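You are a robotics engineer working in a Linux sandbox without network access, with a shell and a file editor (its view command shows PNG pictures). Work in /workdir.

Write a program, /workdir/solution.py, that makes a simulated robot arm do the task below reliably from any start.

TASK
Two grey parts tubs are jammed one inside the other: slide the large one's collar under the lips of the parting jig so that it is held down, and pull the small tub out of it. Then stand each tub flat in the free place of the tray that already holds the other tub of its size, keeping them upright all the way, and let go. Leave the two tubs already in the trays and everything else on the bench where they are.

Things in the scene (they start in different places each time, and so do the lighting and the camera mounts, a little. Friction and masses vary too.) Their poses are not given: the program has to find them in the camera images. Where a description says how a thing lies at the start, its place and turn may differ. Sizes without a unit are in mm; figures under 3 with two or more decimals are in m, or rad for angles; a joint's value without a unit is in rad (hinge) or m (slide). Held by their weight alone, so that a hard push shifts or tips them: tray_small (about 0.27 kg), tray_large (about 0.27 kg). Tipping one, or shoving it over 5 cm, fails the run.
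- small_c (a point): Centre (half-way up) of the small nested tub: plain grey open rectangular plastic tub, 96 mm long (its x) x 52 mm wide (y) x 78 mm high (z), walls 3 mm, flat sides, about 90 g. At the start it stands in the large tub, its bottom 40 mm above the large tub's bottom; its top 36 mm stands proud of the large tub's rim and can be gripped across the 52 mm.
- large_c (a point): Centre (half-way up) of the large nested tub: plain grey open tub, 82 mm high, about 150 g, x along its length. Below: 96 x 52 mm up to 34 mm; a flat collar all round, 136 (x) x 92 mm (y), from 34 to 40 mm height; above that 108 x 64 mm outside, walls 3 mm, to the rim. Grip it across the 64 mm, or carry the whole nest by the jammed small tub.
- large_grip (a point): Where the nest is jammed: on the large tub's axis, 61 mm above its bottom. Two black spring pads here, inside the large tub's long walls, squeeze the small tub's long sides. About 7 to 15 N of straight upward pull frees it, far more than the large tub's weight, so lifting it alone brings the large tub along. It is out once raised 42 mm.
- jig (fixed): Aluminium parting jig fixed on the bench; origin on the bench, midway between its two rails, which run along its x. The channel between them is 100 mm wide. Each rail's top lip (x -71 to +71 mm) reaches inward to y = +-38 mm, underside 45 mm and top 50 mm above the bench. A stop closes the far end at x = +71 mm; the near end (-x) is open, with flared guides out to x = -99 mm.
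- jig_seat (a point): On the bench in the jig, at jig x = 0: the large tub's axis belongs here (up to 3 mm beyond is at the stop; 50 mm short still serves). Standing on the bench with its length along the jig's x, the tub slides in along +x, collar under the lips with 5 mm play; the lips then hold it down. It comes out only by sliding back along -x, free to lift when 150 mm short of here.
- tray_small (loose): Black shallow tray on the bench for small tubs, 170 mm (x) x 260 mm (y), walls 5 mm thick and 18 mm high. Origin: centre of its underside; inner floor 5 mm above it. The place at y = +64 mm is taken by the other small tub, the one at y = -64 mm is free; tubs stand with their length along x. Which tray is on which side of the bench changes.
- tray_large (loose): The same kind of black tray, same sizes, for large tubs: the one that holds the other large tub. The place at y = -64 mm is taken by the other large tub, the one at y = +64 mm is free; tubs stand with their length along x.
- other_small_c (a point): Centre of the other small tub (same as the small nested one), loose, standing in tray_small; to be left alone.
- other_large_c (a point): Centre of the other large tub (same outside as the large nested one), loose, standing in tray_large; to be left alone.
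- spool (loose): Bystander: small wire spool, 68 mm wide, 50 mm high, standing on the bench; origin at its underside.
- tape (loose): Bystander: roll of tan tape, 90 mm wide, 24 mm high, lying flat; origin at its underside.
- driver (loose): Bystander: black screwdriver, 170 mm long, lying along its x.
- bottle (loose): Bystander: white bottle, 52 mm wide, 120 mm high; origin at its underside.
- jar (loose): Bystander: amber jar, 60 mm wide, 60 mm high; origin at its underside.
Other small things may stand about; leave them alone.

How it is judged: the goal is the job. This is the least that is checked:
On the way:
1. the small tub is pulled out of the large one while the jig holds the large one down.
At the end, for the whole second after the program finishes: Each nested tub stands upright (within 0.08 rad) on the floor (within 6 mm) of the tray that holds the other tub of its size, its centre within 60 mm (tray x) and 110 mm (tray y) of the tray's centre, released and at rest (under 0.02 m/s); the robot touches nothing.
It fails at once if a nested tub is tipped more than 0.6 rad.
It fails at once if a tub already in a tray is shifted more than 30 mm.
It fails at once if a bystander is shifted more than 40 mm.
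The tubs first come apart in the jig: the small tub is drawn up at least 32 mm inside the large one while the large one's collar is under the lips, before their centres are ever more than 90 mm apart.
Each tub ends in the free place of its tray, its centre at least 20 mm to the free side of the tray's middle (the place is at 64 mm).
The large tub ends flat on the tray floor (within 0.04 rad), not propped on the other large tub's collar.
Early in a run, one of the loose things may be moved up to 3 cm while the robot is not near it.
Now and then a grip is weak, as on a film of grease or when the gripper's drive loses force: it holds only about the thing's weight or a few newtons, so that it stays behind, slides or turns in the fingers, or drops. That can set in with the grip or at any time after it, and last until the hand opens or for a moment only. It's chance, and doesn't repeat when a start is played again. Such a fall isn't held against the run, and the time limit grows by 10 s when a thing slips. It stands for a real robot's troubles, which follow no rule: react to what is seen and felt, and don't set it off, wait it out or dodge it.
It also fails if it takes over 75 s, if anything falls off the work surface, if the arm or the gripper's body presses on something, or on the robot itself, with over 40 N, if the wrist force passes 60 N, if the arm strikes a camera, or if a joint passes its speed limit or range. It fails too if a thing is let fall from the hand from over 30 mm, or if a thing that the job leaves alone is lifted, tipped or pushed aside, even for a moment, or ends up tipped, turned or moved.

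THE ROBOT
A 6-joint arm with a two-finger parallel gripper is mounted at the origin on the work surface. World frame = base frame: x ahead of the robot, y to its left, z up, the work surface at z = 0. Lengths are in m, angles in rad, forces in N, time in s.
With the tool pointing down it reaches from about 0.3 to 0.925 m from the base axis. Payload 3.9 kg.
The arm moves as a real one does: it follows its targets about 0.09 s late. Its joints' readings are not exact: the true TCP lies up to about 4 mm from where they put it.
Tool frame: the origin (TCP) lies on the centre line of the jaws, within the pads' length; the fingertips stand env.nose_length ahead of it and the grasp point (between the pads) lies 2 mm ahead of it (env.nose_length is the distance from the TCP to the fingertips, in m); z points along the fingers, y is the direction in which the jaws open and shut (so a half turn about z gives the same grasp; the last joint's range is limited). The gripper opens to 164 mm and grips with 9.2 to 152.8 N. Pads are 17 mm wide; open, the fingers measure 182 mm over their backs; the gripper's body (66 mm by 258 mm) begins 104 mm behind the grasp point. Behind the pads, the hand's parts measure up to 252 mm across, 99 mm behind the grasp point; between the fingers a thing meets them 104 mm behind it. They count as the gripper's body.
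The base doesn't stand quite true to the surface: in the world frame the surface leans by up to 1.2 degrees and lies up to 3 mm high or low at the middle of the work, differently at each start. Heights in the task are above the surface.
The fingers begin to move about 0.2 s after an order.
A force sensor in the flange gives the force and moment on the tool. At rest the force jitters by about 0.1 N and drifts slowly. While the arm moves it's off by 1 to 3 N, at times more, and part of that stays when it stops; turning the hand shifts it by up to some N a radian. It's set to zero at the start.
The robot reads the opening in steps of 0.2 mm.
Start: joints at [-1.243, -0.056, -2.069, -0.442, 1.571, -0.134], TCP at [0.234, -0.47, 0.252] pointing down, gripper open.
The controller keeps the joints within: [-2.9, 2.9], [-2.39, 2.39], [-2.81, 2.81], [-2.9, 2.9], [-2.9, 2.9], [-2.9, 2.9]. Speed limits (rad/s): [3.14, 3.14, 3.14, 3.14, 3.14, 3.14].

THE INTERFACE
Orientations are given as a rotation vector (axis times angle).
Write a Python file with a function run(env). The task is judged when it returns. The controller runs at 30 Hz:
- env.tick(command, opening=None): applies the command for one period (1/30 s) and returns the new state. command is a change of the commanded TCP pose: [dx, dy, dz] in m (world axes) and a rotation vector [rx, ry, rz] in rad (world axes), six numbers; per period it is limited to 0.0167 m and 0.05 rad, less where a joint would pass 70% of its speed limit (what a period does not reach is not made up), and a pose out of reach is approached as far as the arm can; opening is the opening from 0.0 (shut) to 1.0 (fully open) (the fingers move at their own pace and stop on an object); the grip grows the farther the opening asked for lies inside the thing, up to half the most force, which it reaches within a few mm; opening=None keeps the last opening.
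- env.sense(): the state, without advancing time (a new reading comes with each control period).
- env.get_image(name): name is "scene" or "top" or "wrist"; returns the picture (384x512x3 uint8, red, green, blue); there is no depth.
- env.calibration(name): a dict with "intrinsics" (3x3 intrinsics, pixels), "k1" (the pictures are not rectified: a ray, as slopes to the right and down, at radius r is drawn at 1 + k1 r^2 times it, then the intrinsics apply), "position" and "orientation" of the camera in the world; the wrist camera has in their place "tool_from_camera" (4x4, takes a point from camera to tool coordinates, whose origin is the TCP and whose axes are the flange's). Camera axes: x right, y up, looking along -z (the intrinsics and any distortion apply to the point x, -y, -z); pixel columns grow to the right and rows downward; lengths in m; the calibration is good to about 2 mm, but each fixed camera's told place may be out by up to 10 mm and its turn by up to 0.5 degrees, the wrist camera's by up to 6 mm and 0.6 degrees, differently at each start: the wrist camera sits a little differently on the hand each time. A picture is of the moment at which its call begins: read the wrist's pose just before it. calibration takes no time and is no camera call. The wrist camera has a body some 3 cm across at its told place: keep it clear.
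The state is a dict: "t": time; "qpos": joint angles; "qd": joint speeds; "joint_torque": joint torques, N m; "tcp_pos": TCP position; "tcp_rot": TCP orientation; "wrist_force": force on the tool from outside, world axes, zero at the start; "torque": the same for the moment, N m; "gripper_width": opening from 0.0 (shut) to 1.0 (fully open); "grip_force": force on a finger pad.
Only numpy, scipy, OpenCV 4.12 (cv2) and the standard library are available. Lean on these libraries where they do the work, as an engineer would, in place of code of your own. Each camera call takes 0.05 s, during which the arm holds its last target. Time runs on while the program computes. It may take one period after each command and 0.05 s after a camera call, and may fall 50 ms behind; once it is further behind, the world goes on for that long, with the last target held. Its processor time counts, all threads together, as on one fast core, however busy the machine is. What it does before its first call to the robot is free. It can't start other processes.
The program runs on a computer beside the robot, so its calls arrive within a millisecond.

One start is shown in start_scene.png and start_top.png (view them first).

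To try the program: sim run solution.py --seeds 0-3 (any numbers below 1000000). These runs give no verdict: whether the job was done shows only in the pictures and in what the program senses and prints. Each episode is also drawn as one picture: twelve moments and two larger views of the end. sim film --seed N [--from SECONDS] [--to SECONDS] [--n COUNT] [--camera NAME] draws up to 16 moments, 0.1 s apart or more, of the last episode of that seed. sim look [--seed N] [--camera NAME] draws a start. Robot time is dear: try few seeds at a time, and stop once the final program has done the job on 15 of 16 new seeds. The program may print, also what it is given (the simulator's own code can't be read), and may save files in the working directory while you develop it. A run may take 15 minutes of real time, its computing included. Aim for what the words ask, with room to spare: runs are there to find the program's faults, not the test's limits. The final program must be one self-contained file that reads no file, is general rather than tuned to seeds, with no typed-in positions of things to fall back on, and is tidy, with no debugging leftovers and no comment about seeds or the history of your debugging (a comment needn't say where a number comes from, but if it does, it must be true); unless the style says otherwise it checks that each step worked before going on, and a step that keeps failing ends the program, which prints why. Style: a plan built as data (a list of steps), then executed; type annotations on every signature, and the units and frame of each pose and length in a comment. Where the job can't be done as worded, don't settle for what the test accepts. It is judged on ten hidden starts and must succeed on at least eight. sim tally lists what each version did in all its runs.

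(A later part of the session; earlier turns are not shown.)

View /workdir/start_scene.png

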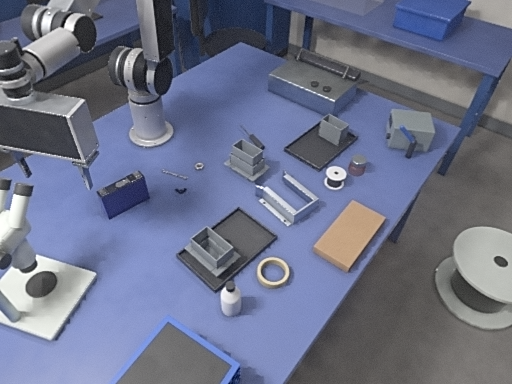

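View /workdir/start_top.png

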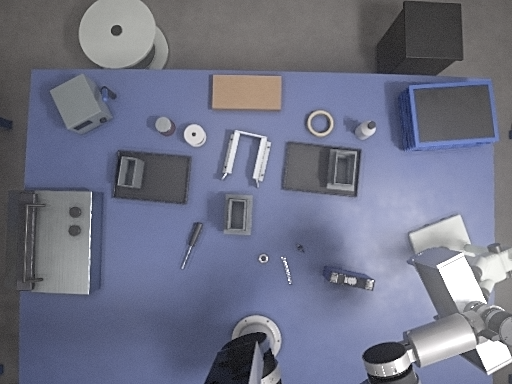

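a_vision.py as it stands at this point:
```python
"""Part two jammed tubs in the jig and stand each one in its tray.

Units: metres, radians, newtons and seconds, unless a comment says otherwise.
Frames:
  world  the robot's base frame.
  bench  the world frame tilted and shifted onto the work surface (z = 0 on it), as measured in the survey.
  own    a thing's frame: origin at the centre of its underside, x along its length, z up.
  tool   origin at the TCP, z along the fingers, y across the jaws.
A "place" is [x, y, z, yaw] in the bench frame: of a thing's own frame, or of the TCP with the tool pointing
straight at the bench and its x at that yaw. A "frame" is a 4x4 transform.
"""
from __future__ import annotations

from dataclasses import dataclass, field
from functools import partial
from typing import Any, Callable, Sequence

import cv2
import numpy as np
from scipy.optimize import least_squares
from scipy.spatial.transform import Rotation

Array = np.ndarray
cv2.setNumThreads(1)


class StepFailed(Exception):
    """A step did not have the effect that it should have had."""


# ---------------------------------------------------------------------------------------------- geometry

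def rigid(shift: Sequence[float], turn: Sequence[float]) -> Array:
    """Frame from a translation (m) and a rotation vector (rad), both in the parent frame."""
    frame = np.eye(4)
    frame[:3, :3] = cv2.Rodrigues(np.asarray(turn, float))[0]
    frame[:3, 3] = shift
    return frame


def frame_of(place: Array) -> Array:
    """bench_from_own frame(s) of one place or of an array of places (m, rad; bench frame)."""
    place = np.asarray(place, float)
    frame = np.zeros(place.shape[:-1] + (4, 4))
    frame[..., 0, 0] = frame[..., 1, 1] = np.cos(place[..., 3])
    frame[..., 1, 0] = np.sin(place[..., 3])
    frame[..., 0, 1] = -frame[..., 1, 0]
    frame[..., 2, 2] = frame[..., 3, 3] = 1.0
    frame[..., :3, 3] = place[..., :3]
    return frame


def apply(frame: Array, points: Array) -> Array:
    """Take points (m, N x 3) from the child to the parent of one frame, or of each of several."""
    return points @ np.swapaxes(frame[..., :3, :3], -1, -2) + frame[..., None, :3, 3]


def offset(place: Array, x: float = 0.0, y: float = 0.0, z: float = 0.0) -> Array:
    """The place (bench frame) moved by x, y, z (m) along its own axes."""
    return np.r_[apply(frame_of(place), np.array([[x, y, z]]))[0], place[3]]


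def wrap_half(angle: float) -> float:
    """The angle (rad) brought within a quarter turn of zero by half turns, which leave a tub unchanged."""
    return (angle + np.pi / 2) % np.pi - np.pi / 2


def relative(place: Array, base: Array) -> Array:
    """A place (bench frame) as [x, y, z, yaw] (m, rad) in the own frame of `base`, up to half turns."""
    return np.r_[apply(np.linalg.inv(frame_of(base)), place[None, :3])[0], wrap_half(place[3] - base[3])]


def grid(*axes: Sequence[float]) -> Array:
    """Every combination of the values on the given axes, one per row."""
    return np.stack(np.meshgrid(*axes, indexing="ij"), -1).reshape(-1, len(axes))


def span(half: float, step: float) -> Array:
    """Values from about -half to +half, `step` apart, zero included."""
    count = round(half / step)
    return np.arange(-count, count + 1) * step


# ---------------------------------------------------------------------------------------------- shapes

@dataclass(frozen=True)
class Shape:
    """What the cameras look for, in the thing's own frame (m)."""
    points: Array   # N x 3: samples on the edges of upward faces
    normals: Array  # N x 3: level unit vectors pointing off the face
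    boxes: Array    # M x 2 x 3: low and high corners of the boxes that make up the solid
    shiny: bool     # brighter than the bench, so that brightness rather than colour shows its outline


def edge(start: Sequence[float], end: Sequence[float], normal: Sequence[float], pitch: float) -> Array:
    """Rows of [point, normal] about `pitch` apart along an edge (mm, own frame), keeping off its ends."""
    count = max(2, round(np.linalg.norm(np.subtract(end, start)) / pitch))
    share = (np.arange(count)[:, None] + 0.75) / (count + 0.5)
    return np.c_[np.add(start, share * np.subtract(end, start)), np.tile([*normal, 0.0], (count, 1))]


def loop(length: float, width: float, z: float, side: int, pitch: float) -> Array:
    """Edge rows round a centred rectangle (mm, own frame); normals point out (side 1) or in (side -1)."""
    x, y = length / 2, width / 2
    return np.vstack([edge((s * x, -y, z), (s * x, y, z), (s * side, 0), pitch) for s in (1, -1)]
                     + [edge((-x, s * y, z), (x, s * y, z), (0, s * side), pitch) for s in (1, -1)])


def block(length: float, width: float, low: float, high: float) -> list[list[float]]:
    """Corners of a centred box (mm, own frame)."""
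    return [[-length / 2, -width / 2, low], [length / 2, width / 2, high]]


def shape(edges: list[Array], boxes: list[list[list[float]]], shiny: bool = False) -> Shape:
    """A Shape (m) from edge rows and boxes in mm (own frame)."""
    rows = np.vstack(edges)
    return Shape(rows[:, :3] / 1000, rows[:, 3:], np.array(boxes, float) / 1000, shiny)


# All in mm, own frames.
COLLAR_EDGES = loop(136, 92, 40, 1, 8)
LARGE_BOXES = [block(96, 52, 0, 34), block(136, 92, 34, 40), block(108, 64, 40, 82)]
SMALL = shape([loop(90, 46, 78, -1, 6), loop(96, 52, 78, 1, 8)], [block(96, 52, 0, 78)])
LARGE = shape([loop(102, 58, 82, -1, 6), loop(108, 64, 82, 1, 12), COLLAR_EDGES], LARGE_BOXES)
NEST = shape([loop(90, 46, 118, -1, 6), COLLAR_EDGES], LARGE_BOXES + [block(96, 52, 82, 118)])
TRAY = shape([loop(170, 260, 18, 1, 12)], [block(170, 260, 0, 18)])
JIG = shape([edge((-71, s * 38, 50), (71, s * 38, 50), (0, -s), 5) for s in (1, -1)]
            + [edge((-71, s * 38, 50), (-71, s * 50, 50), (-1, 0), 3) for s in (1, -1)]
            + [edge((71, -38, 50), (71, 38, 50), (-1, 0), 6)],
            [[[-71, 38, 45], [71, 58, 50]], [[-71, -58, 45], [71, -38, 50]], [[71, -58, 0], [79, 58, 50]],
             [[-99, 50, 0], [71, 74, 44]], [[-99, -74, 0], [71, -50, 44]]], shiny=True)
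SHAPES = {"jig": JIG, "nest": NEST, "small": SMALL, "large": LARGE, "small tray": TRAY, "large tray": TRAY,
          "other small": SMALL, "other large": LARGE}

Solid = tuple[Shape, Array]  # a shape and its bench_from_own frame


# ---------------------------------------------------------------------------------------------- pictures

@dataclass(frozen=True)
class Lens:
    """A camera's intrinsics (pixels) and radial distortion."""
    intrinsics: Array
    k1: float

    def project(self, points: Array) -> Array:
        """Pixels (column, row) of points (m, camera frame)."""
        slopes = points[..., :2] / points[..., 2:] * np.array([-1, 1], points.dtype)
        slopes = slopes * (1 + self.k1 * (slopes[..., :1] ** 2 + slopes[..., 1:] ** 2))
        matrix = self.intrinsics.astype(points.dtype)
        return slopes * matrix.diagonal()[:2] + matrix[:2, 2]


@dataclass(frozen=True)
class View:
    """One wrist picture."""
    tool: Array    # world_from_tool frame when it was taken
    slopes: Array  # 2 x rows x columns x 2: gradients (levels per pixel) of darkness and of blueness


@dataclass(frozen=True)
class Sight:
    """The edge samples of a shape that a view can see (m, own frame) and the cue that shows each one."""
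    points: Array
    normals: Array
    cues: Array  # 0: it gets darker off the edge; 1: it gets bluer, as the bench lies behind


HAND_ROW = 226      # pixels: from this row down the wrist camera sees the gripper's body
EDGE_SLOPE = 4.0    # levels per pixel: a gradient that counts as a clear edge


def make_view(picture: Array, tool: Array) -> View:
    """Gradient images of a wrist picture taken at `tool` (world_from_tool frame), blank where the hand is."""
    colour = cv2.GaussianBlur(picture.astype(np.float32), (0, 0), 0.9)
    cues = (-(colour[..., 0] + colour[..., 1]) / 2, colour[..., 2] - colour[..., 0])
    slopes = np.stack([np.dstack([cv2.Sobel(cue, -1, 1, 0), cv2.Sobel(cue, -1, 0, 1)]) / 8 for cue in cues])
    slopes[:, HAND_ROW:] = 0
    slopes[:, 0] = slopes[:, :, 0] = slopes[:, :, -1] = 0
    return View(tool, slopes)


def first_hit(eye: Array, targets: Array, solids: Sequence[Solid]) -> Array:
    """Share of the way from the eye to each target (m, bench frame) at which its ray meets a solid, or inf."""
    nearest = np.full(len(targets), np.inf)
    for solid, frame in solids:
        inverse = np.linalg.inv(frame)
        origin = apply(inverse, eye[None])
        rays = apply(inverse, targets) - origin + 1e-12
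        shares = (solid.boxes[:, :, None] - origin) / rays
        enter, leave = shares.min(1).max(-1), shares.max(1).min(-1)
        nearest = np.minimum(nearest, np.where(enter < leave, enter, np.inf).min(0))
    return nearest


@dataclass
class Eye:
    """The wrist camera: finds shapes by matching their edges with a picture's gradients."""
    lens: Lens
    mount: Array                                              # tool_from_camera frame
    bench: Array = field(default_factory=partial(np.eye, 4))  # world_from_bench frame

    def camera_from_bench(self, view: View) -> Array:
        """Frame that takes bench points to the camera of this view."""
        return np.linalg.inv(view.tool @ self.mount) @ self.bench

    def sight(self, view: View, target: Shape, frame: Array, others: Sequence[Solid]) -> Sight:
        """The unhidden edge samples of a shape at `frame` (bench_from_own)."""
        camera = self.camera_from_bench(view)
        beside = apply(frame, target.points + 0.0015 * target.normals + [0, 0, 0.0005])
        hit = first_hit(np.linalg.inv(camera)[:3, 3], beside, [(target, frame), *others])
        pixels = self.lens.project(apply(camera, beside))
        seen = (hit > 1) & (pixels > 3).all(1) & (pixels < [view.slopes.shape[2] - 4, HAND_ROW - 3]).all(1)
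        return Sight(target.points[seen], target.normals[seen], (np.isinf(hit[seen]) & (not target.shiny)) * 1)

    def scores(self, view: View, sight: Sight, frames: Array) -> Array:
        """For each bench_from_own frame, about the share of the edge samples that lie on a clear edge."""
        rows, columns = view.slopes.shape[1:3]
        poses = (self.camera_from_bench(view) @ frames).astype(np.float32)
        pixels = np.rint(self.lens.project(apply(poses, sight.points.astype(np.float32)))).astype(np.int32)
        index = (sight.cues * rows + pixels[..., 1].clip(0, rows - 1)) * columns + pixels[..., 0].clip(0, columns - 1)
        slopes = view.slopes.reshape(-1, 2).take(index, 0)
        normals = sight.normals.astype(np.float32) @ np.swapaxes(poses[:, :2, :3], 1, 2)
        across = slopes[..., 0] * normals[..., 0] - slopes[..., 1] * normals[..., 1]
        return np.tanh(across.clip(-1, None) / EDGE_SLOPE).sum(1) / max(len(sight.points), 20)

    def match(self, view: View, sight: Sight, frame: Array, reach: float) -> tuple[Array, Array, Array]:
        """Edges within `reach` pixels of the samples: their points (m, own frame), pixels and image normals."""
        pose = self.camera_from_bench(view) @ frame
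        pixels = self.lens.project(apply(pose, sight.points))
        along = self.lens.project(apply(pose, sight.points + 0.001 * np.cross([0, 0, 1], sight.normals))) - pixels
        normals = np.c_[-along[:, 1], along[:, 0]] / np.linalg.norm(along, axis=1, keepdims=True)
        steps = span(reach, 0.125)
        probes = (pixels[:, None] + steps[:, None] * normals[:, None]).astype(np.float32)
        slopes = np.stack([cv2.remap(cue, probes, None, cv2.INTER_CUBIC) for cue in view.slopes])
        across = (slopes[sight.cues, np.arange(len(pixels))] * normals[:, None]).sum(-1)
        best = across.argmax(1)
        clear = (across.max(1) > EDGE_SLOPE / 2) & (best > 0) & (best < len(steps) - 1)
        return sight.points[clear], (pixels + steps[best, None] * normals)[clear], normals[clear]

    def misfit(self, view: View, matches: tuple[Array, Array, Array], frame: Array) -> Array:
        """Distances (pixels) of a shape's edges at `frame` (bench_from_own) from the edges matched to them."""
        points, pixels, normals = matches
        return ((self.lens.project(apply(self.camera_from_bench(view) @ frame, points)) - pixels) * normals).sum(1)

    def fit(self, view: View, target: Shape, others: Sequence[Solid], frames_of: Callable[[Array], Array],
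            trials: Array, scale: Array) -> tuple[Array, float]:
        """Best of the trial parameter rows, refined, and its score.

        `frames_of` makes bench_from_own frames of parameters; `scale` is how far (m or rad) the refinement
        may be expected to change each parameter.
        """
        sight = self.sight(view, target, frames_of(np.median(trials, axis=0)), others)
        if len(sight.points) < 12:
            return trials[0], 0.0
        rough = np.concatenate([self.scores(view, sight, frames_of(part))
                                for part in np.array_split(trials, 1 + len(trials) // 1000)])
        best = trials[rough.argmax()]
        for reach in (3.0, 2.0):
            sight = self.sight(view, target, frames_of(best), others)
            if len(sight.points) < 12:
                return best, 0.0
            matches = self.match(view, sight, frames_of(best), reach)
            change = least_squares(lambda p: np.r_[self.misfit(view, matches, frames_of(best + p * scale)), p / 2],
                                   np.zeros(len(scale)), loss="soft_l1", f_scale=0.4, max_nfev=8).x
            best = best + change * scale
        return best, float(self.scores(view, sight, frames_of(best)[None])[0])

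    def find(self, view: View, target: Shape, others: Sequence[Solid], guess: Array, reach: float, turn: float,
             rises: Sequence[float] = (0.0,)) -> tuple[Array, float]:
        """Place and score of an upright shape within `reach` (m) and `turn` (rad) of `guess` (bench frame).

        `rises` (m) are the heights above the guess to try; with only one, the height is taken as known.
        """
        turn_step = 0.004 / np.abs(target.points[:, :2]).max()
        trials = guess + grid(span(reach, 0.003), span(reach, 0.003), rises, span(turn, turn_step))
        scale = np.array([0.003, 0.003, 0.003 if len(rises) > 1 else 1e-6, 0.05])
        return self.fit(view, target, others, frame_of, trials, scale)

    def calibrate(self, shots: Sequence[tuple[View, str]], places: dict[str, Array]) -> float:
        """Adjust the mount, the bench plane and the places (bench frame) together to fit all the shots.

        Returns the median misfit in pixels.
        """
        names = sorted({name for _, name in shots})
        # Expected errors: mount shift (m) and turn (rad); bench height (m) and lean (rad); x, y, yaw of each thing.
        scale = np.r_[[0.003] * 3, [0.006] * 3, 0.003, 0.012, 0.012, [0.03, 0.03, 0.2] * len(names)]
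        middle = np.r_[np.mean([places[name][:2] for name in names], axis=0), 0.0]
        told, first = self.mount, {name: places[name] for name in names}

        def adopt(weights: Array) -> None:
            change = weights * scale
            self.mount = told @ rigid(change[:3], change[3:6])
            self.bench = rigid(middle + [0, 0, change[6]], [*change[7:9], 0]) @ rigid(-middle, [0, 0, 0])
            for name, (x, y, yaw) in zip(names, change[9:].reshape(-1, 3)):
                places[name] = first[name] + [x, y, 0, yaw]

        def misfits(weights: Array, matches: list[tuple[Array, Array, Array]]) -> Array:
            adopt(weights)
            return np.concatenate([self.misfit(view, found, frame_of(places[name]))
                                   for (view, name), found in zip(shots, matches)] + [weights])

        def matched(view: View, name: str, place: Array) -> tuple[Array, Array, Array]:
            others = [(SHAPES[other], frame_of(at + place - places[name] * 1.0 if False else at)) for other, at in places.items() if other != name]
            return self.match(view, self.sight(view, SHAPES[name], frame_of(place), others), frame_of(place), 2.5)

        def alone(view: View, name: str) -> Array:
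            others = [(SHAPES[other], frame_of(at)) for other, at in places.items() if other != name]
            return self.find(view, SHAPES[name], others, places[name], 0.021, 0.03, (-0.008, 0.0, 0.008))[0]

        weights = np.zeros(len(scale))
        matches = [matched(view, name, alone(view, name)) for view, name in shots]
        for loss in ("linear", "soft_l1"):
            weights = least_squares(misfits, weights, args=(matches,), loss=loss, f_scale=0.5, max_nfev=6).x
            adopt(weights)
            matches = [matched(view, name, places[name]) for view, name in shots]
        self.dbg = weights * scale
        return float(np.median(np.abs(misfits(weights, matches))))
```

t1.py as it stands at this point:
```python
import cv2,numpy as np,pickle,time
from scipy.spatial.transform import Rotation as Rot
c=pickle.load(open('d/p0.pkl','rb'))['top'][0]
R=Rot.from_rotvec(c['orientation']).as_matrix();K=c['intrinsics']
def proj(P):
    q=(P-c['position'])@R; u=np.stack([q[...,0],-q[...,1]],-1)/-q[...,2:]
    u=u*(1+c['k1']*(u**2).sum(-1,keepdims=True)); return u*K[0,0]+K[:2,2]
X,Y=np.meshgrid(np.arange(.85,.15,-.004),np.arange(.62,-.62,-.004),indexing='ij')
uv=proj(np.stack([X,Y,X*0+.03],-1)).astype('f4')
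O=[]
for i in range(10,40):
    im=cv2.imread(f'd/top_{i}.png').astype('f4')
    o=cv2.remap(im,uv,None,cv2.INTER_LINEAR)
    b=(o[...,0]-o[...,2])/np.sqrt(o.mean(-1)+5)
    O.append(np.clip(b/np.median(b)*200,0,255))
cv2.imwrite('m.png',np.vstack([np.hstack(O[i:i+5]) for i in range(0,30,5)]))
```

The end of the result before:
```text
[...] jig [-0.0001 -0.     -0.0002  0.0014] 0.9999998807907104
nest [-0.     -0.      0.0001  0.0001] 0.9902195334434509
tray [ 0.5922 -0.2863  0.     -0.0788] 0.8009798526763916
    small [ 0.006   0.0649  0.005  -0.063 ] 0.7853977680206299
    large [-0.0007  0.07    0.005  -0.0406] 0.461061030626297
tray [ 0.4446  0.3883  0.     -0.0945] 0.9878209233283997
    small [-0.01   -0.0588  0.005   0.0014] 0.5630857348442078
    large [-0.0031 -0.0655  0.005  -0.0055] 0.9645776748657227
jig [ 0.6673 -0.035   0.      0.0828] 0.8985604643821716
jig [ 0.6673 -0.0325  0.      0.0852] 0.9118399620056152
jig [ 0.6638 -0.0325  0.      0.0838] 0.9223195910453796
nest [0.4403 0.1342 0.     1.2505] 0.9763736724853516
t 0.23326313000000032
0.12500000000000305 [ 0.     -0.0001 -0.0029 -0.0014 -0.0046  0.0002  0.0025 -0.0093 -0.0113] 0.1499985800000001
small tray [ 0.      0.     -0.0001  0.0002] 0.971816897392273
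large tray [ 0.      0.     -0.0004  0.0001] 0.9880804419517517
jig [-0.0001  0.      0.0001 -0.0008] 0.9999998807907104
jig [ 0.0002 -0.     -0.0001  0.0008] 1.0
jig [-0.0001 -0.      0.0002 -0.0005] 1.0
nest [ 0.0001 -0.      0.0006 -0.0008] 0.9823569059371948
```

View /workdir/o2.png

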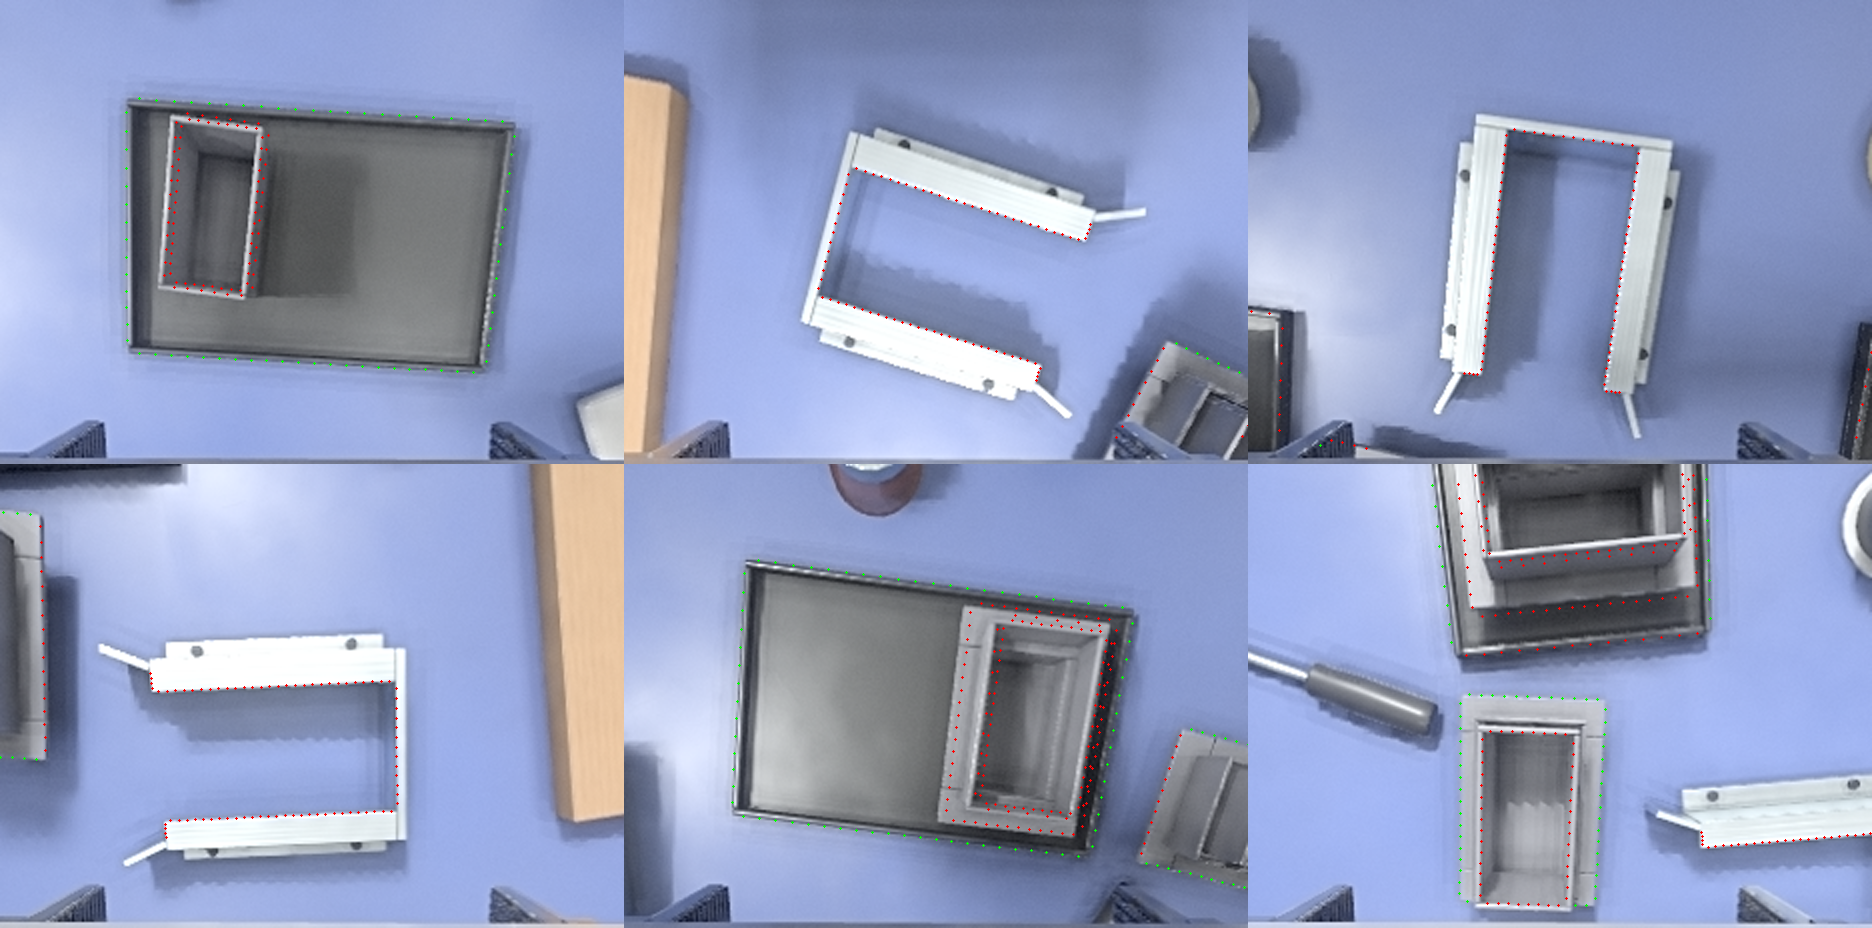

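```bash
cd /workdir; python3 - <<'E'
s=open('a_vision.py').read()
a=s.index("        def matched(view"); b=s.index("        weights = np.zeros(len(scale))")
s=s[:a]+'''        def matched(view: View, name: str, place: Array) -> tuple[Array, Array, Array]:
            sight = self.sight(view, SHAPES[name], frame_of(place), solids(places, name))
            return self.match(view, sight, frame_of(place), 2.5)

        def alone(view: View, name: str) -> Array:
            return self.find(view, SHAPES[name], solids(places, name), places[name], 0.021, 0.03, span(0.008, 0.008))[0]

'''+s[b:]
s=s.replace("        self.dbg = weights * scale\n","")
s=s.replace('''Solid = tuple[Shape, Array]  # a shape and its bench_from_own frame
''','''Solid = tuple[Shape, Array]  # a shape and its bench_from_own frame


def solids(places: dict[str, Array], but: str) -> list[Solid]:
    """The things at their places (bench frame), all but one."""
    return [(SHAPES[name], frame_of(place)) for name, place in places.items() if name != but]
''')
open('a_vision.py','w').write(s)
E
cat > b_rest.py <<'E'


# ---------------------------------------------------------------------------------------------- overview

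CELL = 0.005                                                  # m: pitch of the overview map
MAP_X, MAP_Y = np.arange(0.1, 0.9, CELL), np.arange(-0.65, 0.65, CELL)  # m, world frame: its rows and columns
MAP = grid(MAP_X, MAP_Y, [0.03])                              # m, world frame: its cells, at the things' mid height
# Outlines seen from above, as [x from, x to, y from, y to] (m, own frames).
TRAY_OUTLINE = [(-0.085, 0.085, -0.13, 0.13)]
NEST_OUTLINE = [(-0.068, 0.068, -0.046, 0.046)]
JIG_OUTLINE = [(-0.075, 0.075, 0.038, 0.072), (-0.075, 0.075, -0.072, -0.038), (0.071, 0.081, -0.06, 0.06)]


def cover_map(picture: Array, calibration: dict[str, Any]) -> Array:
    """The top picture as a map of how covered the bench is: 0 where it shows its blue, 1 on grey things."""
    camera = np.linalg.inv(rigid(calibration["position"], calibration["orientation"]))
    pixels = Lens(calibration["intrinsics"], calibration["k1"]).project(apply(camera, MAP))
    pixels = pixels.reshape(len(MAP_X), len(MAP_Y), 2).astype(np.float32)
    colour = cv2.remap(picture.astype(np.float32), pixels, None, cv2.INTER_LINEAR)
    blueness = (colour[..., 2] - colour[..., 0]) / np.sqrt(colour.mean(-1) + 5)
    return np.clip(1 - blueness / np.median(blueness), 0, 1)


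def outside(points: Array, place: Array, outline: Sequence[Sequence[float]]) -> Array:
    """How far (m) points lie outside an outline at a place, both in one frame; negative inside."""
    x, y, _ = apply(np.linalg.inv(frame_of(place)), points).T
    return np.min([np.max([x0 - x, x - x1, y0 - y, y - y1], axis=0) for x0, x1, y0, y1 in outline], axis=0)


def spot(cover: Array, outline: Sequence[Sequence[float]], yaws: Array, allowed: Array) -> tuple[Array, float]:
    """Rough place (world frame), among the allowed cells, of an outline with bare bench round it; its contrast."""
    axis = span(1.2 * np.abs(outline).max() + 0.03, CELL)
    contrasts = []
    for yaw in yaws:
        gap = outside(grid(axis, axis, [0.0]), np.array([0, 0, 0, yaw]), outline).reshape(len(axis), -1)
        inside, ring = gap < 0, (gap >= 0) & (gap < 0.02)
        kernel = (inside / inside.sum() - ring / ring.sum()).astype(np.float32)
        contrasts.append(cv2.filter2D(cover, -1, kernel, borderType=cv2.BORDER_CONSTANT).ravel() * allowed)
    turn, cell = np.unravel_index(np.argmax(contrasts), (len(yaws), len(MAP)))
    return np.r_[MAP[cell, :2], 0.0, yaws[turn]], float(contrasts[turn][cell])


def overview(cover: Array) -> tuple[list[Array], Array]:
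    """Rough places (world frame) of the two trays, the jig and the nest, and points (m) on any other things."""
    allowed = (np.hypot(MAP[:, 0], MAP[:, 1]) < 0.82) & (MAP[:, 0] > 0.28) & (np.abs(MAP[:, 1]) < 0.52)
    unknown = cover.ravel() > 0.6
    facing_robot, any_way = span(0.56, 0.07), span(np.pi / 2, 0.1)
    places = []
    for name, outline, yaws in (("tray", TRAY_OUTLINE, facing_robot), ("tray", TRAY_OUTLINE, facing_robot),
                                ("jig", JIG_OUTLINE, facing_robot), ("nest", NEST_OUTLINE, any_way)):
        place, contrast = spot(cover, outline, yaws, allowed)
        if contrast < 0.25:
            raise StepFailed(f"the top picture shows no {name}")
        gap = outside(MAP, place, outline)
        allowed &= gap > 0.04
        unknown &= gap > 0.015
        places.append(place)
    unknown = unknown.reshape(cover.shape).astype(np.uint8)
    bulky = cv2.morphologyEx(unknown, cv2.MORPH_OPEN, np.ones((7, 7), np.uint8))
    thin = cv2.morphologyEx(unknown, cv2.MORPH_OPEN, np.ones((2, 2), np.uint8))
    heights = np.where(bulky, 0.12, 0.03).ravel()  # m: a bulky thing may be the bottle, a thin one lies low
    return places, np.c_[MAP[:, :2], heights][(bulky | thin).ravel() > 0]


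# ---------------------------------------------------------------------------------------------- arm

PERIOD = 1 / 30       # s
FULL_OPENING = 0.164  # m
POINTING_DOWN = rigid([0, 0, 0], [np.pi, 0, 0])  # frame that turns an upright place into the tool's
FREE_SPEED = 0.42     # m/s with an empty hand
TURN_SPEED = 1.4      # rad/s
BUMP_FORCE = 14.0     # N: a change of the wrist force that ends an ordinary move


class Arm:
    """Straight, guarded moves of the TCP between places (bench frame)."""

    def __init__(self, env: Any, eye: Eye) -> None:
        self.env, self.eye = env, eye
        self.state = env.sense()
        self.target = self.tool()  # world_from_tool frame last commanded
        self.opening = FULL_OPENING  # m, commanded
        self.gripped = 0.0  # m: width of what is in the hand; 0 if nothing

    def tool(self) -> Array:
        """The measured world_from_tool frame."""
        return rigid(self.state["tcp_pos"], self.state["tcp_rot"])

    def place_of(self, tool: Array) -> Array:
        """The place (bench frame) of a world_from_tool frame."""
        frame = np.linalg.inv(self.eye.bench) @ tool
        return np.r_[frame[:3, 3], np.arctan2(frame[1, 0], frame[0, 0])]

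    def place(self) -> Array:
        """The TCP's commanded place (bench frame)."""
        return self.place_of(self.target)

    def force(self) -> Array:
        """The wrist force (N, world axes)."""
        return np.array(self.state["wrist_force"])

    def width(self) -> float:
        """The measured opening (m)."""
        return self.state["gripper_width"] * FULL_OPENING

    def tick(self, target: Array) -> None:
        """Command a world_from_tool frame for one period; fails if the hand has lost what it held."""
        turn = Rotation.from_matrix(target[:3, :3] @ self.target[:3, :3].T).as_rotvec()
        self.state = self.env.tick(np.r_[target[:3, 3] - self.target[:3, 3], turn], self.opening / FULL_OPENING)
        self.target = target
        if self.width() < self.gripped - 0.004:
            self.gripped = 0.0
            raise StepFailed("the tub slipped out of the fingers")

    def wait(self, seconds: float) -> None:
        """Hold the target."""
        for _ in range(round(seconds / PERIOD)):
            self.tick(self.target)

    def push(self, goal: Array, speed: float, limit: float) -> bool:
        """Move to a place (bench frame) at up to `speed` (m/s). True if stopped by a force above `limit` (N)."""
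        start, rest = self.place(), self.force()
        lean = Rotation.from_matrix(self.target[:3, :3] @ (self.eye.bench @ frame_of(start) @ POINTING_DOWN)[:3, :3].T)
        swing = np.arctan2(goal[1], goal[0]) - np.arctan2(start[1], start[0])
        turn = goal[3] - start[3]
        cruise = max(np.linalg.norm((goal - start)[:3]) / speed, abs(turn) / TURN_SPEED,
                     (abs(swing) * 1.3 + abs(turn) * (swing * turn < 0)) / 1.9, PERIOD)
        ramp = min(cruise, max(0.1, 0.7 * speed))
        count = int(np.ceil((cruise + ramp) / PERIOD))
        times = (np.arange(count) + 0.5) * PERIOD
        rates = np.minimum(np.minimum(times, times[::-1]) / ramp, 1)
        for share in np.cumsum(rates) / rates.sum():
            target = self.eye.bench @ frame_of(start + share * (goal - start)) @ POINTING_DOWN
            target[:3, :3] = (lean ** (1 - share)).as_matrix() @ target[:3, :3]
            self.tick(target)
            if np.linalg.norm(self.force() - rest) > limit:
                self.back_off()
                return True
        return False

    def back_off(self) -> None:
        """Bring the target, which runs ahead of the arm, back to where the TCP is now."""
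        here = self.tool()[:3, 3]
        while (distance := np.linalg.norm(here - self.target[:3, 3])) > 1e-6:
            self.tick(rigid((here - self.target[:3, 3]) * min(1, 0.015 / distance), [0, 0, 0]) @ self.target)

    def move(self, goal: Array, speed: float = FREE_SPEED, limit: float = BUMP_FORCE) -> None:
        """Move to a place (bench frame) at up to `speed` (m/s); fails at a force above `limit` (N)."""
        if self.push(goal, speed, limit):
            raise StepFailed("the hand met something on its way")

    def move_to_height(self, height: float, speed: float = FREE_SPEED, limit: float = BUMP_FORCE) -> None:
        """Move the TCP straight up or down to a height (m) above the bench."""
        x, y, _, yaw = self.place()
        self.move(np.array([x, y, height, yaw]), speed, limit)

    def settle(self) -> None:
        """Let the arm come to rest, and make up any motion that the controller has cut short."""
        self.wait(0.23)
        goal = self.place()
        error = self.place_of(self.tool()) - goal
        if np.linalg.norm(error[:3]) > 0.004 or abs(error[3]) > 0.015:
            self.wait(0.2)
            self.target = self.tool()
            self.move(goal, 0.1)
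            self.wait(0.23)

    def set_jaws(self, opening: float) -> None:
        """Order an opening (m) and wait until the fingers stop."""
        self.opening, self.gripped = opening, 0.0
        self.wait(0.3)
        for _ in range(45):
            before = self.width()
            self.wait(2 * PERIOD)
            if abs(self.width() - before) < 0.0003:
                return

    def snap(self) -> View:
        """A wrist picture, with the arm at rest."""
        self.settle()
        self.state = self.env.sense()
        return make_view(self.env.get_image("wrist"), self.tool())


# ---------------------------------------------------------------------------------------------- the job

@dataclass(frozen=True)
class Grip:
    """How a thing is held (m, own frame)."""
    width: float  # across the jaws
    tips: float   # height of the fingertips


GRIPS = {"nest": Grip(0.052, 0.092), "small": Grip(0.052, 0.052), "large": Grip(0.064, 0.060)}
JAW_ROOM = 0.036      # m: how much wider than a tub the jaws are opened
SQUEEZE = 0.014       # m: how far inside a tub the jaws are ordered
TRAVEL_HEIGHT = 0.18  # m above the bench: the empty hand's TCP, with the fingers clear of everything
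CARRY_SPEED = 0.25    # m/s with a tub
CLEARANCE = 0.015     # m between a carried tub and the tallest thing on its way
HOVER = 0.0015        # m above the bench while sliding, of the 5 mm of play under the lips
MOUTH_X = -0.172      # m, jig frame: the tub's axis with its collar just before the guides
SEAT_X = -0.005       # m, jig frame: the tub's axis when seated, just short of the stop
NESTED_Z = 0.040      # m: the jammed small tub's underside above the large one's
PULL = 0.066          # m: 5 mm of play, 42 mm to come out, and clearance
TRAY_FLOOR = 0.005    # m above the bench
TRAY_PLACE = 0.064    # m, tray frame: y of its two places, either side of the middle
TOUCH_FORCE = 3.5     # N: marks the contact when a tub is set down
SEEN = 0.62           # least score at which a shape counts as found


class Job:
    """What is known of the scene, and the steps that change it."""

    def __init__(self, env: Any) -> None:
        wrist = env.calibration("wrist")
        self.env = env
        self.eye = Eye(Lens(wrist["intrinsics"], wrist["k1"]), np.array(wrist["tool_from_camera"]))
        self.told_mount = self.eye.mount
        self.arm = Arm(env, self.eye)
        self.places: dict[str, Array] = {}  # bench frame: where each thing was last known to be
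        self.clutter = np.zeros((0, 3))     # m, bench frame: points on top of the bystanders
        self.held: str | None = None
        self.in_hand = np.zeros(3)          # m: the held thing's origin from the TCP, along its place's axes
        self.doubt: set[str] = set()        # things that a failed step may have left elsewhere

    # -- seeing

    def view_of(self, place: Array, yaw: float, back: float, height: float) -> View:
        """A picture of a place (bench frame), the TCP at `height` (m), `back` (m) behind it and at `yaw` (rad)."""
        if self.arm.place()[2] < TRAVEL_HEIGHT - 0.005:
            self.arm.move_to_height(TRAVEL_HEIGHT)
        goal = offset(np.r_[place[:2], height, yaw], -back)
        goal[:2] *= max(1.0, 0.31 / np.hypot(*goal[:2]))  # stay outside the least reach
        self.arm.move(goal)
        return self.arm.snap()

    def locate(self, view: View, name: str, reach: float, turn: float, rises: Sequence[float] = (0.0,)) -> Array:
        """Update and return a thing's place (bench frame), searching as `Eye.find` does round the last one."""
        place, score = self.eye.find(view, SHAPES[name], solids(self.places, name), self.places[name],
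                                     reach, turn, rises)
        if score < SEEN:
            raise StepFailed(f"the {name} is not to be seen upright where it should be (score {score:.2f})")
        self.places[name] = place
        return place

    def tub_in_tray(self, view: View, tray: Array, size: str) -> tuple[Array, float]:
        """Place (bench frame) and score of the best match for a tub of this size in either place of a tray."""
        return max((self.eye.find(view, SHAPES[size], [(TRAY, frame_of(tray))], offset(tray, 0, y, TRAY_FLOOR),
                                  0.021, 0.12) for y in (-TRAY_PLACE, TRAY_PLACE)), key=lambda found: found[1])

    def locate_tray(self, view: View, size: str) -> None:
        """Find a tray again, since it may have been moved, and take its tub along."""
        other = relative(self.places[f"other {size}"], self.places[f"{size} tray"])
        tray = self.locate(view, f"{size} tray", 0.039, 0.15)
        self.places[f"other {size}"] = offset(tray, *other[:3]) + [0, 0, 0, other[3]]

    def free_place(self, size: str) -> Array:
        """The free place (bench frame) on the floor of the tray for this size."""
        tray = self.places[f"{size} tray"]
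        taken = relative(self.places[f"other {size}"], tray)[1]
        return offset(tray, 0, -np.sign(taken) * TRAY_PLACE, TRAY_FLOOR)

    def in_channel(self, name: str) -> bool:
        """Whether a thing stands in line with the jig, between its mouth and its stop."""
        x, y, _, yaw = relative(self.places[name], self.places["jig"])
        return MOUTH_X + 0.005 < x < 0.01 and abs(y) < 0.012 and abs(yaw) < 0.2

    def look_in_hand(self, view: View) -> float:
        """Measure how the held tub sits in the fingers; returns how far (m) any end of it is from where it was."""
        name, tcp = self.held, self.arm.place_of(view.tool)
        self.places[name] = offset(tcp, *self.in_hand)
        hand, origin = frame_of(tcp), rigid(self.in_hand, [0, 0, 0])

        def frames_of(slips: Array) -> Array:
            """bench_from_own frames for rows of slide along x (m), slide along z (m) and pitch about the TCP (rad)."""
            moved = frame_of(np.zeros(slips.shape[:-1] + (4,)))
            moved[..., :3, :3] = Rotation.from_rotvec(slips[..., 2:] * [0, 1, 0]).as_matrix()
            moved[..., [0, 2], 3] = slips[..., :2]
            return hand @ moved @ origin

        others, scale = solids(self.places, name), np.array([0.002, 0.002, 0.01])
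        slip, score = self.eye.fit(view, SHAPES[name], others, frames_of,
                                   grid(span(0.003, 0.001), span(0.004, 0.002), [0.0]), scale)
        wide, wide_score = self.eye.fit(view, SHAPES[name], others, frames_of,
                                        grid(span(0.04, 0.002), np.arange(-0.024, 0.005, 0.004), span(0.3, 0.1)), scale)
        if wide_score > score + 0.1:
            slip = wide
        droop = 0.048 * abs(np.sin(slip[2]))
        self.in_hand = self.in_hand + [slip[0], 0, slip[1] - droop]
        self.places[name] = offset(tcp, *self.in_hand)
        return float(np.hypot(slip[0], abs(slip[1]) + droop))

    # -- handling

    def hand_for(self, place: Array) -> Array:
        """The TCP's place that puts the held thing at a place (both bench frame)."""
        return offset(place, *-self.in_hand)

    def held_place(self) -> Array:
        """The held thing's place (bench frame)."""
        return offset(self.arm.place(), *self.in_hand)

    def height_needed(self, start: Array, goal: Array) -> float:
        """Height (m) of the tallest thing that the held one passes between two places (bench frame)."""
        size = SHAPES[self.held].boxes[:, 1, :2].max(0)
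        tops = [apply(frame, grid(np.linspace(low[0], high[0], 12), np.linspace(low[1], high[1], 12), high[2:]))
                for solid, frame in solids(self.places, self.held) for low, high in solid.boxes]
        points = np.vstack([*tops, self.clutter])
        margins = np.r_[np.full(len(points) - len(self.clutter), 0.012), np.full(len(self.clutter), 0.035)]
        own = apply(np.linalg.inv(frame_of(np.linspace(start, goal, 30))), points)
        return float(points[(np.abs(own[..., :2]) < size + margins[:, None]).all(-1).any(0), 2].max(initial=0.0))

    def carry(self, goal: Array) -> None:
        """Bring the held thing over a place (bench frame), no higher than it needs to go."""
        start = self.held_place()
        height = max(self.height_needed(start, goal) + CLEARANCE, start[2])
        self.arm.move(self.hand_for(np.r_[start[:2], height, start[3]]), 0.15)
        self.arm.move(self.hand_for(np.r_[goal[:2], height, goal[3]]), CARRY_SPEED)

    def set_down(self, floor: float) -> None:
        """Lower the held thing until it is felt to stand on a floor expected at a height (m) above the bench."""
        expected = floor - self.in_hand[2]
        x, y, height, yaw = self.arm.place()
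        if height > expected + 0.008 and self.arm.push(np.array([x, y, expected + 0.007, yaw]), 0.12, 8.0):
            raise StepFailed(f"the {self.held} tub met something above its floor")
        self.arm.wait(0.2)
        if not self.arm.push(np.array([x, y, expected - 0.007, yaw]), 0.014, TOUCH_FORCE):
            raise StepFailed(f"the {self.held} tub was not felt to touch down: it slides in the fingers")

    def let_go(self) -> None:
        """Open the jaws and rise clear."""
        if self.held:
            self.places[self.held] = self.held_place()
            self.arm.set_jaws(GRIPS[self.held].width + JAW_ROOM)
            self.held = None
        self.arm.move_to_height(max(TRAVEL_HEIGHT, self.arm.place()[2]))

    def recover(self) -> None:
        """After a failed step: stand whatever is still held on what is below it, and let go."""
        if self.held:
            self.doubt.add(self.held)
        if self.arm.gripped:
            try:
                self.arm.push(self.hand_for(self.held_place() * [1, 1, 0, 1]), 0.03, 5.0)
            except StepFailed as reason:
                print(f"while setting down: {reason}")
        self.let_go()

    # -- steps

    def survey(self) -> None:
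        """Find everything roughly from above, then closely from the wrist, which also calibrates that camera."""
        self.eye.mount, self.eye.bench = self.told_mount, np.eye(4)
        rough, self.clutter = overview(cover_map(self.env.get_image("top"), self.env.calibration("top")))
        (right, left), jig, nest = sorted(rough[:2], key=lambda place: place[1]), rough[2], rough[3]
        self.arm.opening = GRIPS["large"].width + JAW_ROOM
        right_view = self.view_of(right, right[3], 0.11, 0.24)
        jig_views = [self.view_of(jig, jig[3] + turn, 0.075, TRAVEL_HEIGHT) for turn in (-1.25, 1.25)]
        left_view = self.view_of(left, left[3], 0.11, 0.22)
        nest[3] = jig[3] + wrap_half(nest[3] - jig[3])
        nest_view = self.view_of(nest, nest[3], 0.065, 0.2)

        self.places = {"jig": jig, "nest": nest}
        self.locate(jig_views[0], "jig", 0.036, 0.1)
        self.locate(nest_view, "nest", 0.06, 0.3)
        trays = [(view, self.eye.find(view, TRAY, [], place, 0.06, 0.15)[0])
                 for view, place in ((right_view, right), (left_view, left))]
        trays.sort(key=lambda tray: self.tub_in_tray(*tray, "large")[1] - self.tub_in_tray(*tray, "small")[1])
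        self.places.update({"small tray": trays[0][1], "large tray": trays[1][1]})
        shots = [(view, "jig") for view in jig_views]
        shots += [(nest_view, "nest"), (trays[0][0], "small tray"), (trays[1][0], "large tray")]
        if self.eye.calibrate(shots, self.places) > 0.6:
            raise StepFailed("the wrist pictures do not agree with each other")
        for size, (view, _) in zip(("small", "large"), trays):
            tray = self.locate(view, f"{size} tray", 0.003, 0.0)
            self.places[f"other {size}"], score = self.tub_in_tray(view, tray, size)
            if score < SEEN:
                raise StepFailed(f"neither tray is seen to hold the other {size} tub")
        self.clutter[:, :2] += self.places["jig"][:2] - jig[:2]  # the top camera's error, as found at the jig

    def find_tub(self, name: str) -> Array:
        """Look at a tub from above and return its place (bench frame), searching widely after a mishap."""
        place = self.places[name]
        place[3] = self.places["jig"][3] + wrap_half(place[3] - self.places["jig"][3])
        if name == "small" and np.hypot(*(place - self.places["large"])[:2]) < 0.03:
            place[:3] = self.places["large"][:3] + [0, 0, NESTED_Z]
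            return self.locate(self.view_of(place, place[3], 0.065, 0.23), name, 0.012, 0.1, np.arange(0, 0.045, 0.005))
        place[2] = 0.0
        reach, turn, height = (0.075, 0.5, 0.23) if name in self.doubt else (0.036, 0.2, 0.2)
        rises = (0.0,) if name == "nest" or name not in self.doubt else (0.0, TRAY_FLOOR)
        return self.locate(self.view_of(place, place[3], 0.065, height), name, reach, turn, rises)

    def grip(self, name: str) -> None:
        """Look for a tub and take it across its width, unless the hand holds it already."""
        if self.held == name:
            return
        grip = GRIPS[name]
        self.arm.opening = grip.width + JAW_ROOM
        place = self.find_tub(name)
        self.doubt.discard(name)
        self.in_hand = np.array([0, 0, -(grip.tips + self.env.nose_length)])
        hand = self.hand_for(place)
        self.arm.move(offset(hand, z=0.045))
        self.arm.move(hand, 0.1, 8.0)
        self.arm.settle()
        self.held = name
        self.arm.set_jaws(grip.width - SQUEEZE)
        if abs(self.arm.width() - grip.width) > 0.004:
            raise StepFailed(f"the jaws shut to {self.arm.width() * 1000:.0f} mm on the {name} tub")
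        self.arm.gripped = grip.width

    def bring_to_jig(self) -> None:
        """Stand the nest before the jig's mouth, unless it is in the channel already."""
        if self.in_channel("nest"):
            return
        self.carry(offset(self.places["jig"], MOUTH_X))
        if self.look_in_hand(self.arm.snap()) > 0.006:
            raise StepFailed("the nest has shifted in the fingers")
        self.set_down(0.0)

    def slide(self, stages: Sequence[tuple[float, float]]) -> None:
        """Slide the held tub, which stands on the bench, along the jig's axis: stages of x (m, jig frame), m/s."""
        jig, height = self.places["jig"], self.arm.place()[2] + HOVER
        now = relative(self.held_place(), jig)[0]
        for x, speed in [(now, 0.03), *stages]:
            goal = self.hand_for(offset(jig, x))
            self.arm.move(np.r_[goal[:2], height, goal[3]], speed, 10.0)
        if self.look_in_hand(self.arm.snap()) > 0.008:
            raise StepFailed(f"the {self.held} has shifted in the fingers while sliding")

    def slide_in(self) -> None:
        """Slide the collar under the lips, slowly where it enters; from here on the nest counts as two tubs."""
        now = relative(self.held_place(), self.places["jig"])[0]
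        self.slide([stage for stage in ((-0.148, 0.06), (-0.120, 0.03), (SEAT_X, 0.09)) if stage[0] > now])
        self.places["large"] = self.places.pop("nest") * [1, 1, 0, 1]
        self.held, self.in_hand = "small", self.in_hand + [0, 0, NESTED_Z]
        self.places["small"] = self.held_place()

    def pull_apart(self) -> None:
        """Draw the small tub straight up out of the large one, unless it is out already."""
        start = self.held_place()
        if np.hypot(*(start - self.places["large"])[:2]) > 0.03:
            return
        self.arm.move(self.hand_for(np.r_[start[:2], NESTED_Z + PULL, start[3]]), 0.05, 35.0)
        self.look_in_hand(self.arm.snap())
        self.arm.move(self.hand_for(np.r_[self.held_place()[:2], NESTED_Z + PULL, start[3]]), 0.05, 35.0)

    def slide_out(self) -> None:
        """Slide the large tub back from under the lips, unless it is out already."""
        if self.in_channel("large"):
            self.slide([(MOUTH_X, 0.11)])

    def look_at_tray(self, size: str) -> None:
        """Bring a tray's place up to date with the hand empty."""
        tray = self.places[f"{size} tray"]
        self.locate_tray(self.view_of(tray, tray[3], 0.11, 0.22), size)

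    def stand_in_tray(self, size: str) -> None:
        """Carry the held tub over its free place, correct for what is seen there, set it down and let go."""
        self.carry(self.free_place(size))
        view = self.arm.snap()
        self.look_in_hand(view)
        self.locate_tray(view, size)
        goal = self.free_place(size)
        self.arm.move(self.hand_for(np.r_[goal[:2], self.held_place()[2], goal[3]]), 0.1)
        self.set_down(TRAY_FLOOR)
        self.let_go()

    def check_in_tray(self, size: str) -> None:
        """See that the tub stands on the tray's floor in the free place, well clear of the walls and its fellow."""
        goal = self.free_place(size)
        self.doubt.add(size)
        self.places[size] = goal
        place = self.locate(self.view_of(goal, goal[3], 0.065, TRAVEL_HEIGHT), size, 0.03, 0.25, span(0.004, 0.004))
        x, y, z, yaw = relative(place, goal)
        if abs(x) > 0.02 or abs(y) > 0.015 or abs(z) > 0.006 or abs(yaw) > 0.15:
            raise StepFailed(f"the {size} tub stands {x * 1000:.0f}, {y * 1000:.0f}, {z * 1000:.0f} mm off its place")
        self.doubt.discard(size)


# ---------------------------------------------------------------------------------------------- the plan

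@dataclass(frozen=True)
class Step:
    """One step of the plan, and the step to go back to if it fails."""
    name: str
    action: Callable[[Job], None]
    fall_back: str


PLAN = [
    Step("survey the bench", Job.survey, "survey the bench"),
    Step("grip the nest", partial(Job.grip, name="nest"), "grip the nest"),
    Step("bring the nest to the jig", Job.bring_to_jig, "grip the nest"),
    Step("slide the nest in", Job.slide_in, "grip the nest"),
    Step("grip the small tub", partial(Job.grip, name="small"), "grip the small tub"),
    Step("pull the small tub out", Job.pull_apart, "grip the small tub"),
    Step("stand the small tub in its tray", partial(Job.stand_in_tray, size="small"), "grip the small tub"),
    Step("check the small tub", partial(Job.check_in_tray, size="small"), "grip the small tub"),
    Step("look at the large tray", partial(Job.look_at_tray, size="large"), "look at the large tray"),
    Step("grip the large tub", partial(Job.grip, name="large"), "grip the large tub"),
    Step("slide the large tub out", Job.slide_out, "grip the large tub"),
    Step("stand the large tub in its tray", partial(Job.stand_in_tray, size="large"), "grip the large tub"),
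    Step("check the large tub", partial(Job.check_in_tray, size="large"), "grip the large tub"),
]
MOST_TRIES = 4  # of any one step


def run(env: Any) -> None:
    """Work through the plan; after a failure let go and fall back; stop if a step keeps failing."""
    job = Job(env)
    names = [step.name for step in PLAN]
    failures = dict.fromkeys(names, 0)
    index = 0
    while index < len(PLAN):
        step = PLAN[index]
        try:
            step.action(job)
            index += 1
        except StepFailed as reason:
            failures[step.name] += 1
            print(f"{job.arm.state['t']:.1f} s: could not {step.name}: {reason}")
            job.recover()
            if failures[step.name] == MOST_TRIES:
                print(f"Stopped: '{step.name}' failed {MOST_TRIES} times.")
                return
            index = names.index(step.fall_back)
    print(f"Done at {job.arm.state['t']:.1f} s: both tubs are seen standing in their trays.")
E
cat a_vision.py b_rest.py > solution.py
cat > dbg_tail.py <<'E'

# ===== development wrapper
import pickle as _pk
_run=run; _L=dict(ticks=[],imgs=[],ev=[])
np.set_printoptions(precision=4,suppress=True,linewidth=200)
class _Env:
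    def __init__(s,e): s.e=e; s.nose_length=e.nose_length; s.t=0
    def tick(s,c,o=None):
        r=s.e.tick(c,o); s.t=r['t']; _L['ticks'].append(np.r_[r['t'],r['tcp_pos'],r['wrist_force'],r['gripper_width']*.164,r['grip_force'],c[:3],r['torque'],r['qpos']]); return r
    def sense(s): return s.e.sense()
    def calibration(s,n): _L['cal_'+n]=s.e.calibration(n); return _L['cal_'+n]
    def get_image(s,n):
        st=s.e.sense(); im=s.e.get_image(n); _L['imgs'].append((n,st,im)); return im
def _log(*a):
    _L['ev'].append(f"{_E.t:6.2f} "+' '.join(str(x) for x in a))
def _wrap(cls,name,show):
    f=getattr(cls,name)
    def g(self,*a,**k):
        r=f(self,*a,**k); show(self,r,*a,**k); return r
    setattr(cls,name,g)
_wrap(Eye,'fit',lambda s,r,v,t,*a:_log('   fit',[n for n in SHAPES if SHAPES[n] is t][0],r[0],round(r[1],2)))
_wrap(Eye,'calibrate',lambda s,r,*a:_log('  cal',r,s.mount[:3,3],s.bench[2]))
_wrap(Job,'set_down',lambda s,r,f:_log('  touch err mm',round((s.held_place()[2]-f)*1e3,1)))
_wrap(Job,'look_in_hand',lambda s,r,v:_log('  inhand',round(r*1e3,1),s.in_hand))
_wrap(Job,'height_needed',lambda s,r,*a:_log('  height',r) if False else None)
_wrap(Job,'carry',lambda s,r,*a:_log('  carried at',s.held_place()[2].round(3)))
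_wrap(Job,'check_in_tray',lambda s,r,size:_log('  final',relative(s.places[size],s.places[size+' tray']))) if False else None
def _mk(st):
    def act(job):
        global _J
        _J=job; _log(st.name)
        try: st.action(job)
        except StepFailed as e: _log('FAIL',e); raise
        if st.name.startswith('check'):
            z=st.name.split()[2]; _log('  final',relative(job.places[z],job.places[z+' tray']))
    return Step(st.name,act,st.fall_back)
PLAN=[_mk(s) for s in PLAN]
def run(env):
    global _E
    _E=_Env(env)
    try: _run(_E)
    finally:
        _L['places']=_J.places;_L['mount']=_J.eye.mount;_L['bench']=_J.eye.bench;_L['clutter']=_J.clutter
        tag='%08x'%(__import__('zlib').crc32(_L['imgs'][0][2].tobytes()))
        _pk.dump(_L,open(f'log/{tag}.pkl','wb')); open(f'log/{tag}.txt','w').write('\n'.join(_L['ev'])+'\n'); print('log',tag)
E
mkdir -p log; cat solution.py dbg_tail.py > dbg.py
python3 - <<'E'
from solution import *
import pickle,time
np.set_printoptions(precision=2,suppress=True)
c=pickle.load(open('d/p0.pkl','rb'))['top'][0];O=[]
for i in range(10,40):
    t=time.time();cv=cover_map(cv2.imread(f'd/top_{i}.png')[...,::-1],c);P,cl=overview(cv)
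    im=cv2.cvtColor((255-cv*255).astype('u1'),cv2.COLOR_GRAY2BGR)
    for p in cl: im[round((p[0]-.1)/CELL),round((p[1]+.65)/CELL)]=(0,0,255) if p[2]>.1 else (0,200,255)
    for p,o in zip(P,(TRAY_OUTLINE,TRAY_OUTLINE,JIG_OUTLINE,NEST_OUTLINE)): im.reshape(-1,3)[abs(outside(MAP,p,o))<.003]=(0,255,0)
    O.append(im[::-1,::-1])
print(time.time()-t)
cv2.imwrite('m.png',np.vstack([np.hstack(O[i:i+5]) for i in range(0,30,5)]))
E
```

View /workdir/m.png

```text
0.27083349227905273
```

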